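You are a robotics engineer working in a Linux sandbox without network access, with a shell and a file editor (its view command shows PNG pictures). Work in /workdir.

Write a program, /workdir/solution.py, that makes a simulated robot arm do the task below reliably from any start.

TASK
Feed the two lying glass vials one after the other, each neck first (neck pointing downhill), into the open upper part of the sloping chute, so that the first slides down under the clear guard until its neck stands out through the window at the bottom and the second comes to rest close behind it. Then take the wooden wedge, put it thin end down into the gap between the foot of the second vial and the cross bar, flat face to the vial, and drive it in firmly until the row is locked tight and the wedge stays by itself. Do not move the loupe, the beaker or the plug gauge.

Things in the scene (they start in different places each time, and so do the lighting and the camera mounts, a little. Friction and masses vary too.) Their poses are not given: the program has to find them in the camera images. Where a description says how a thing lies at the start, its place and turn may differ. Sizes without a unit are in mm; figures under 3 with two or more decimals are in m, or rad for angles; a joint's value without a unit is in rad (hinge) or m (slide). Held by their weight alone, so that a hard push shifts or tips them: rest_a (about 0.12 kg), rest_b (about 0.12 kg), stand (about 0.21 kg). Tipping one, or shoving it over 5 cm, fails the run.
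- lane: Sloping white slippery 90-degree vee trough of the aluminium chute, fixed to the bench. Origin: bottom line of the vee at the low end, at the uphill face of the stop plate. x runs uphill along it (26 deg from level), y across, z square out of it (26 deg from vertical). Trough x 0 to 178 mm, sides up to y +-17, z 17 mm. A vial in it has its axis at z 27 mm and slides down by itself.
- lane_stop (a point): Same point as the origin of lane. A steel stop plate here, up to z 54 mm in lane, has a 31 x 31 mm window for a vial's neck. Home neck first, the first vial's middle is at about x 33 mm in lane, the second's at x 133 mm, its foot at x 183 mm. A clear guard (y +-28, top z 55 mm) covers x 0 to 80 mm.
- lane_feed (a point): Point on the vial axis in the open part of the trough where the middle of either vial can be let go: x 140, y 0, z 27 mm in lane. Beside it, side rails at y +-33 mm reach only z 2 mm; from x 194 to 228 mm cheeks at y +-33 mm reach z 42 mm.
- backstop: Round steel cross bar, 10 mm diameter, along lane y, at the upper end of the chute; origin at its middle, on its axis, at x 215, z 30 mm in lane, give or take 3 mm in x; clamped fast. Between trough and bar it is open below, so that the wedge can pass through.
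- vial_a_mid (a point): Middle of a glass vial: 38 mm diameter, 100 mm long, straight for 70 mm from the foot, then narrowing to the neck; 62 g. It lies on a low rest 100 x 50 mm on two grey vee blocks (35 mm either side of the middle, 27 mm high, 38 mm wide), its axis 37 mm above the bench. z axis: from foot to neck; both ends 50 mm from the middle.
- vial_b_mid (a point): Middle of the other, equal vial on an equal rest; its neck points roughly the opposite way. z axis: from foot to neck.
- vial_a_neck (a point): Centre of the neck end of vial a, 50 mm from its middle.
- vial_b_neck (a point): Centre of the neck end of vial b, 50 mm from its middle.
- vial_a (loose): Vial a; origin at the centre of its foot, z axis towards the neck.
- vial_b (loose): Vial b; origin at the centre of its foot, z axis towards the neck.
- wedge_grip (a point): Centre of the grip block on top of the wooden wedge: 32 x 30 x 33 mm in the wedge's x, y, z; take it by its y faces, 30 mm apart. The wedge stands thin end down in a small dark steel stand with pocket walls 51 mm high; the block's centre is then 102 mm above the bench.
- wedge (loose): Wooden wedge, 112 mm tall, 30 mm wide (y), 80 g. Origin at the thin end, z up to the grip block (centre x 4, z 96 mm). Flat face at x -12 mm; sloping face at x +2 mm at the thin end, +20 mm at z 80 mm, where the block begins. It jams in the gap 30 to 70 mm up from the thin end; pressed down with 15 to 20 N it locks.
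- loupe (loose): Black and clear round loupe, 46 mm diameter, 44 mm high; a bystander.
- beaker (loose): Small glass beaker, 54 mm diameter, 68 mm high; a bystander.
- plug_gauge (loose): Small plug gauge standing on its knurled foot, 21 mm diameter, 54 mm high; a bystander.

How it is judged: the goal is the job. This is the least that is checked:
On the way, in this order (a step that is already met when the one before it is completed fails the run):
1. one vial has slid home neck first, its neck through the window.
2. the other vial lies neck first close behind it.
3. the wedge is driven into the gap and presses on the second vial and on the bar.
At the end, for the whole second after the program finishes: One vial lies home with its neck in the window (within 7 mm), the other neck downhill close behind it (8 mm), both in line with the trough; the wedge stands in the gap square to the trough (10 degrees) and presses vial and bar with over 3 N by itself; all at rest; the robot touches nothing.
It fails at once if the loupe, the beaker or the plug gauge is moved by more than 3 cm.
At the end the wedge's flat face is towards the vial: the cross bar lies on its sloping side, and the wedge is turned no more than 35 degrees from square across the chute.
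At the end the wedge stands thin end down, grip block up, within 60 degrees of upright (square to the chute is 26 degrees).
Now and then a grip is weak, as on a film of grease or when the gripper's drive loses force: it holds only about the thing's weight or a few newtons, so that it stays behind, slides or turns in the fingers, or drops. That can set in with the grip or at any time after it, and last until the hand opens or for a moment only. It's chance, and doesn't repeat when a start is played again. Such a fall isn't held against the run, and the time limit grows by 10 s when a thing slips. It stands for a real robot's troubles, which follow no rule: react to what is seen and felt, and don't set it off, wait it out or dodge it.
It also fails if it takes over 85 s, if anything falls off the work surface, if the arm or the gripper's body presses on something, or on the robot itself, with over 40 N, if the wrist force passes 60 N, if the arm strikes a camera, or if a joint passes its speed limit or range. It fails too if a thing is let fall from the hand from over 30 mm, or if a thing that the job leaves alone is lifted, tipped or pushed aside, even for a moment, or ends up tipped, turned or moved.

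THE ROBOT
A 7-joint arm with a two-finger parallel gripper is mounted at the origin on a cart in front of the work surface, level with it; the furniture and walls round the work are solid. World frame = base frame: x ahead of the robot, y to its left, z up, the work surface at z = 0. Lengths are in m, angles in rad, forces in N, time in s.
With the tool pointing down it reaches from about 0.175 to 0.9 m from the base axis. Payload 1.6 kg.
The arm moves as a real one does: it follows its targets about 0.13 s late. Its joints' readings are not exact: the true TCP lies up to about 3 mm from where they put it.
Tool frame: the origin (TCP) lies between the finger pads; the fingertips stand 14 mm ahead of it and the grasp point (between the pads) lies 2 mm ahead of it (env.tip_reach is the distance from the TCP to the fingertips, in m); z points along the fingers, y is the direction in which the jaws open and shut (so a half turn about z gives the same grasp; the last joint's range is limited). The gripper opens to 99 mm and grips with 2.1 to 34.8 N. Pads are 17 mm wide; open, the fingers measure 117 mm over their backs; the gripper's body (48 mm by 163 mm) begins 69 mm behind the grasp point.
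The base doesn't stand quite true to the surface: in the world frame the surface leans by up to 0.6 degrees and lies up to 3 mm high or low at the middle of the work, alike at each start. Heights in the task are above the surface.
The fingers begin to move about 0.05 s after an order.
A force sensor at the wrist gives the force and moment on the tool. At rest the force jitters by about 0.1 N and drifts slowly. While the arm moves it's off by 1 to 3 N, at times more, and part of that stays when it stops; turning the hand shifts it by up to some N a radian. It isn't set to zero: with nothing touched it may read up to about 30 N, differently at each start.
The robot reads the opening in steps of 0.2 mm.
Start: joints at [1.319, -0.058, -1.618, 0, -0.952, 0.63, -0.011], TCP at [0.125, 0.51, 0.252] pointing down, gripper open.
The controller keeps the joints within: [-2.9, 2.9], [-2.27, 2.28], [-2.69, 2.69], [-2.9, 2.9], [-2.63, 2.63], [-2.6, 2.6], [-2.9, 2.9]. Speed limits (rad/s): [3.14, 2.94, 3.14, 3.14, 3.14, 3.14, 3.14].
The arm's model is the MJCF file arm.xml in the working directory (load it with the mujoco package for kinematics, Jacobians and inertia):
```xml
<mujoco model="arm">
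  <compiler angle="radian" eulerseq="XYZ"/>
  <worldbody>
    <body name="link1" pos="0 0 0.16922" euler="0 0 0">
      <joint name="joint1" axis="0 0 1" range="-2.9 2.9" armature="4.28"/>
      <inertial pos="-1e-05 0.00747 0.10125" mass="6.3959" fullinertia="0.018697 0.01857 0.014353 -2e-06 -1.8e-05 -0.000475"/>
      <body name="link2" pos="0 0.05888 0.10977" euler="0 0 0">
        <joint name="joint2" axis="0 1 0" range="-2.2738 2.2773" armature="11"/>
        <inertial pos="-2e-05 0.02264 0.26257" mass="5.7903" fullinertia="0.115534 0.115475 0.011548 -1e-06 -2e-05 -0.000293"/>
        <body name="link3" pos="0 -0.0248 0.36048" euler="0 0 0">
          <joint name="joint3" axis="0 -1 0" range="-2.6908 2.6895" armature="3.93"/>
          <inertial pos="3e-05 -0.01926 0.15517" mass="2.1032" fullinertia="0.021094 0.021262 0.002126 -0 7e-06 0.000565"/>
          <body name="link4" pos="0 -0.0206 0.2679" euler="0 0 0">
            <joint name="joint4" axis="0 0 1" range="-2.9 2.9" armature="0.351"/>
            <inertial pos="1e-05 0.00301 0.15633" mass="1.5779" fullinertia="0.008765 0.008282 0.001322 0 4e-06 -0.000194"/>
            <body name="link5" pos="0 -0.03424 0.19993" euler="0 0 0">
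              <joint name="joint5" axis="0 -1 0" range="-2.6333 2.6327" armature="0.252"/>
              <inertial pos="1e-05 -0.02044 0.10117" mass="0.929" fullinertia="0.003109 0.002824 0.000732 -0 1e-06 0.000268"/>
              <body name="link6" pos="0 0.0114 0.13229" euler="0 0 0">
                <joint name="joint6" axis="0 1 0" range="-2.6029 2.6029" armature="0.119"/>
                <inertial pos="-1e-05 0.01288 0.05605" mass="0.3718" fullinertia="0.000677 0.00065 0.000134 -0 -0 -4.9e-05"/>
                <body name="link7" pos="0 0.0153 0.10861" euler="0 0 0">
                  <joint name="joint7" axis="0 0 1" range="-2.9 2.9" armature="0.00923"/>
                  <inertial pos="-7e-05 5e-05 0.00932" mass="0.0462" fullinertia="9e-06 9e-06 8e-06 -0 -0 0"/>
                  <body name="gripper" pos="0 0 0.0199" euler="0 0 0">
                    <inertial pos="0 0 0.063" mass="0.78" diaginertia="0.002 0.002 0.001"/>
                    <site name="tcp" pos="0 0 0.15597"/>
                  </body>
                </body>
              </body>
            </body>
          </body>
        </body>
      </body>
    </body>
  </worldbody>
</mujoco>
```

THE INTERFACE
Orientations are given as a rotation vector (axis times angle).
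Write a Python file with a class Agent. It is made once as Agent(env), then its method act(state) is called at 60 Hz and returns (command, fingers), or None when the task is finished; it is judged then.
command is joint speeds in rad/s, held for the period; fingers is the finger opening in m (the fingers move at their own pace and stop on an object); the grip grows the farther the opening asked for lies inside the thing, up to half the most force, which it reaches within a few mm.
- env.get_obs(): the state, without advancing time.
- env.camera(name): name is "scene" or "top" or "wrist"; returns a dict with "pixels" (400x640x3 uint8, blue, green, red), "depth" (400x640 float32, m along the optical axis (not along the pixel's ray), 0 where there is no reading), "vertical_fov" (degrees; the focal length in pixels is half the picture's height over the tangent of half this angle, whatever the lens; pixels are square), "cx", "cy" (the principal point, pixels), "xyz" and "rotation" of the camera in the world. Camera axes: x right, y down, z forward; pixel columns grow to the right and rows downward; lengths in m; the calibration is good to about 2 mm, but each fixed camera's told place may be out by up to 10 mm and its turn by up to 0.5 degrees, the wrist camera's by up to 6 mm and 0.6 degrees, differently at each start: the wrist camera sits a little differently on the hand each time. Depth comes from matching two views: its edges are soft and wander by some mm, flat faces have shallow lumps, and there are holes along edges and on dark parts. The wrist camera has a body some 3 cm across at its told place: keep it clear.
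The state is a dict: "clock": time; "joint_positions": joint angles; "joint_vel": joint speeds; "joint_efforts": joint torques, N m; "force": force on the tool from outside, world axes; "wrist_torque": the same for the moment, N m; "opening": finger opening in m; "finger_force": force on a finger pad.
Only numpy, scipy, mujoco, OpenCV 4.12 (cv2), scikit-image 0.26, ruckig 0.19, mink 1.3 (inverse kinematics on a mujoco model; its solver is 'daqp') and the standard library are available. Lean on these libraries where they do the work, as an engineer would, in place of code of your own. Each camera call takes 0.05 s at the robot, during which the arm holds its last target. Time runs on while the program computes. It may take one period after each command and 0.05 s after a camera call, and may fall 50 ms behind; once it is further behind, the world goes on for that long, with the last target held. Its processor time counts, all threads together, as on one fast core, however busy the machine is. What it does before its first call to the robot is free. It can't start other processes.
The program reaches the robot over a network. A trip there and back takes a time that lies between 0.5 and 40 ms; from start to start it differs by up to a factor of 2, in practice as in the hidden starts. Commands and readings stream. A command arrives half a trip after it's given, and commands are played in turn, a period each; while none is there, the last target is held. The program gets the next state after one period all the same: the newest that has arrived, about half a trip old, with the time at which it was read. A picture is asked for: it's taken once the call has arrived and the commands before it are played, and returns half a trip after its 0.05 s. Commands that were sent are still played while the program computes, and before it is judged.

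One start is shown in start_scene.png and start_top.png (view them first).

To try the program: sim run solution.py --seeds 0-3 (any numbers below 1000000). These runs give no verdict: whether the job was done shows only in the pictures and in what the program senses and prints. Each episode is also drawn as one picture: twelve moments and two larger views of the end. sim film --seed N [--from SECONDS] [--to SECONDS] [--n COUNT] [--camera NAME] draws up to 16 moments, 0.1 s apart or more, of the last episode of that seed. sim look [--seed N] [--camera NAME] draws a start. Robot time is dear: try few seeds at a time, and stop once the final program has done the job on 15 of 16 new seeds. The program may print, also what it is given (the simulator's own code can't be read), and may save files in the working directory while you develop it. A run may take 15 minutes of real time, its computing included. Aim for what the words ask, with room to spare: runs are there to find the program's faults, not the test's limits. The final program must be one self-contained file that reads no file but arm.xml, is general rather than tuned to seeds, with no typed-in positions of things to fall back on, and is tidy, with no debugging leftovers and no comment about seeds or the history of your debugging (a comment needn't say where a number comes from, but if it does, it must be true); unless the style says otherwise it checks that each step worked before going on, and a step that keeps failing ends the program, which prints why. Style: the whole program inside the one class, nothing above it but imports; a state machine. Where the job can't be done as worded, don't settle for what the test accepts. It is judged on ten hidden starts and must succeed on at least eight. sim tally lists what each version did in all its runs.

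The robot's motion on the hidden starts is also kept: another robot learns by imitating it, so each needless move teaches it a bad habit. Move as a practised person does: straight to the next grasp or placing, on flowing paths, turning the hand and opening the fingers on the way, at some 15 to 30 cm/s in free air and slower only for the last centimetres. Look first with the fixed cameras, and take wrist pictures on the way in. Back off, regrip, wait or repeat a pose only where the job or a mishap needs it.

View /workdir/start_scene.png

View /workdir/start_top.png

```bash
cd /workdir; ls -la; cat arm.xml | head -5; sim --help; sim run --help; sim look --help; sim film --help; nproc; python -V
```

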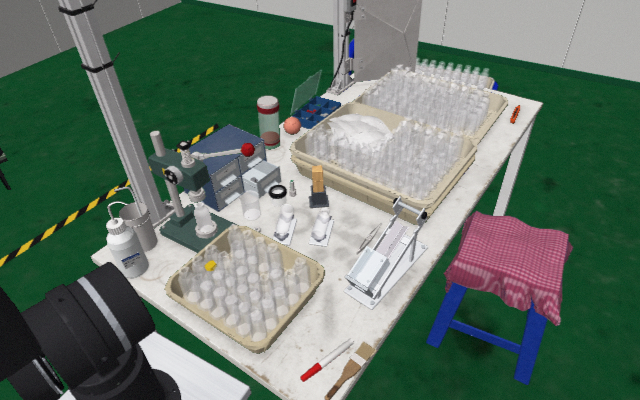

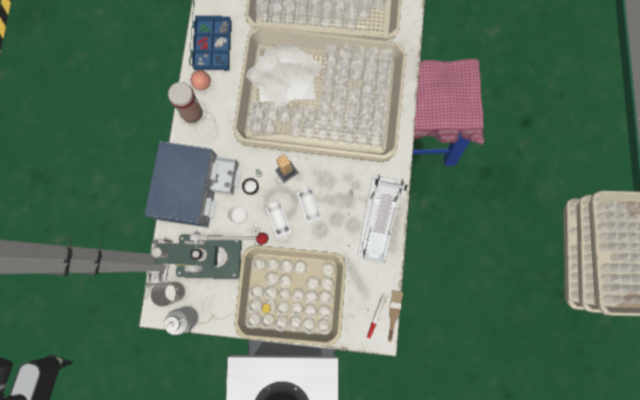

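```text
total 752
drwxr-xr-x  3 agent agent   4096 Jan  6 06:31 .
drwxr-xr-x 23 root  root    4096 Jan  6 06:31 ..
-rw-r--r--  1 agent agent   2408 Jan  1  1970 arm.xml
drwxr-xr-x  2 agent agent   4096 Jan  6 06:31 pics
-rw-r--r--  1 agent agent 450371 Jan  1  1970 start_scene.png
-rw-r--r--  1 agent agent 302220 Jan  1  1970 start_top.png
<mujoco model="arm">
  <compiler angle="radian" eulerseq="XYZ"/>
  <worldbody>
    <body name="link1" pos="0 0 0.16922" euler="0 0 0">
      <joint name="joint1" axis="0 0 1" range="-2.9 2.9" armature="4.28"/>
usage: sim [-h] {run,look,film,tally} ...

positional arguments:
  {run,look,film,tally}

options:
  -h, --help            show this help message and exit
usage: sim run [-h] [--seeds SEEDS] [--film] program

positional arguments:
  program

options:
  -h, --help     show this help message and exit
  --seeds SEEDS
  --film
usage: sim look [-h] [--seed SEED] [--camera CAMERA]

options:
  -h, --help       show this help message and exit
  --seed SEED
  --camera CAMERA
usage: sim film [-h] [--seed SEED] [--from START] [--to STOP] [--n N]
                [--camera CAMERA]

options:
  -h, --help       show this help message and exit
  --seed SEED
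  --from START
  --to STOP
  --n N
  --camera CAMERA
4
Python 3.13.15
```

```bash
cd /workdir; mkdir -p dev data; cat > dev/grab.py <<'E'
import numpy as np, pickle, time, os
class Agent:
    def __init__(s, env):
        s.env=env; s.n=0
    def act(s, st):
        d={c:s.env.camera(c) for c in ("scene","top","wrist")}
        d['st']=st
        k=len(os.listdir('/workdir/data'))
        pickle.dump(d,open(f'/workdir/data/g{k}.pkl','wb'))
        print(k,st,[ (c,{a:b for a,b in d[c].items() if a not in('pixels','depth')}) for c in ("scene","top","wrist")], dir(s.env))
        return None
E
sim run dev/grab.py --seeds 0; ls data pics; sim look --seed 1; sim tally
```

```text
seed 0: ran (1.47 s)
  peaks (forces smoothed over 0.04 s; joint_speed as a share of its limit): {'wrist_N': 0.02, 'joint_speed': 0.0}
  printed:
    0 {'clock': 0.0, 'joint_positions': array([ 1.31869041e+00, -5.72339951e-02, -1.61846382e+00,  7.07550859e-05,
           -9.51946323e-01,  6.29772617e-01, -1.12762055e-02]), 'joint_vel': array([-0.00339807, -0.0013956 , -0.00237945, -0.00021177,  0.0013716 ,
            0.00531335,  0.00048733]), 'joint_efforts': array([-1.53985754e-01, -1.90315003e+01,  2.10781639e+01, -5.84974207e-01,
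            1.47877435e+00,  5.52420978e-03,  4.00093594e-03]), 'force': array([  3.69462586,   7.18203551, -12.03507387]), 'wrist_torque': array([ 0.30180266, -0.02803187,  0.07304198]), 'finger_force': 0.0, 'opening': 0.09920000000000001} [('scene', {'vertical_fov': 47.59098863852944, 'cx': 328.7540444457664, 'cy': 194.4028318959168, 'xyz': array([-0.14578287, -0.55582129,  0.85402211]), 'rotation': array([-2.01442026,  1.16720833, -0.49652944])}), ('top', {'vertical_fov': 45.454108341689086, 'cx': 312.3878621476431, 'cy': 192.7802832968545, 'xyz': array([ 0.41112945, -0.05627001,  1.41048933]), 'rotation': array([-2.13877248,  2.13910875, -0.17145103])}), ('wrist', {'vertical_fov': 52.779978205583305, 'cx': 322.61316159816647, 'cy': 198.99069396341795, 'xyz': array([0.13912408, 0.58814967, 0.38740578]), 'rotation': array([ 2.82498542, -0.34043192, -0.05194243])})] ['MotionError', '__class__', '__delattr__', '__dict__', '__dir__', '__doc__', '__eq__', '__format__', '__ge__', '__getattribute__', '__getstate__', '__gt__', '__hash__', '__init__', '__init_subclass__', '__le__', '__lt__', '__module__', '__ne__', '__new__', '__reduce__', '__reduce_ex__', '__repr__', '__setattr__', '__sizeof__', '__str__', '__subclasshook__', '__weakref__', 'camera', 'get_obs', 'tip_reach']
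1 run
data:
g0.pkl

pics:
picture: /workdir/pics/look_1.png
version 1, dev/grab.py: 1 runs, on seeds 0; peak wrist force 0 N, highest fall 0 mm, largest shift of a thing to be left alone 0 mm
The program as it stands hasn't run.
```

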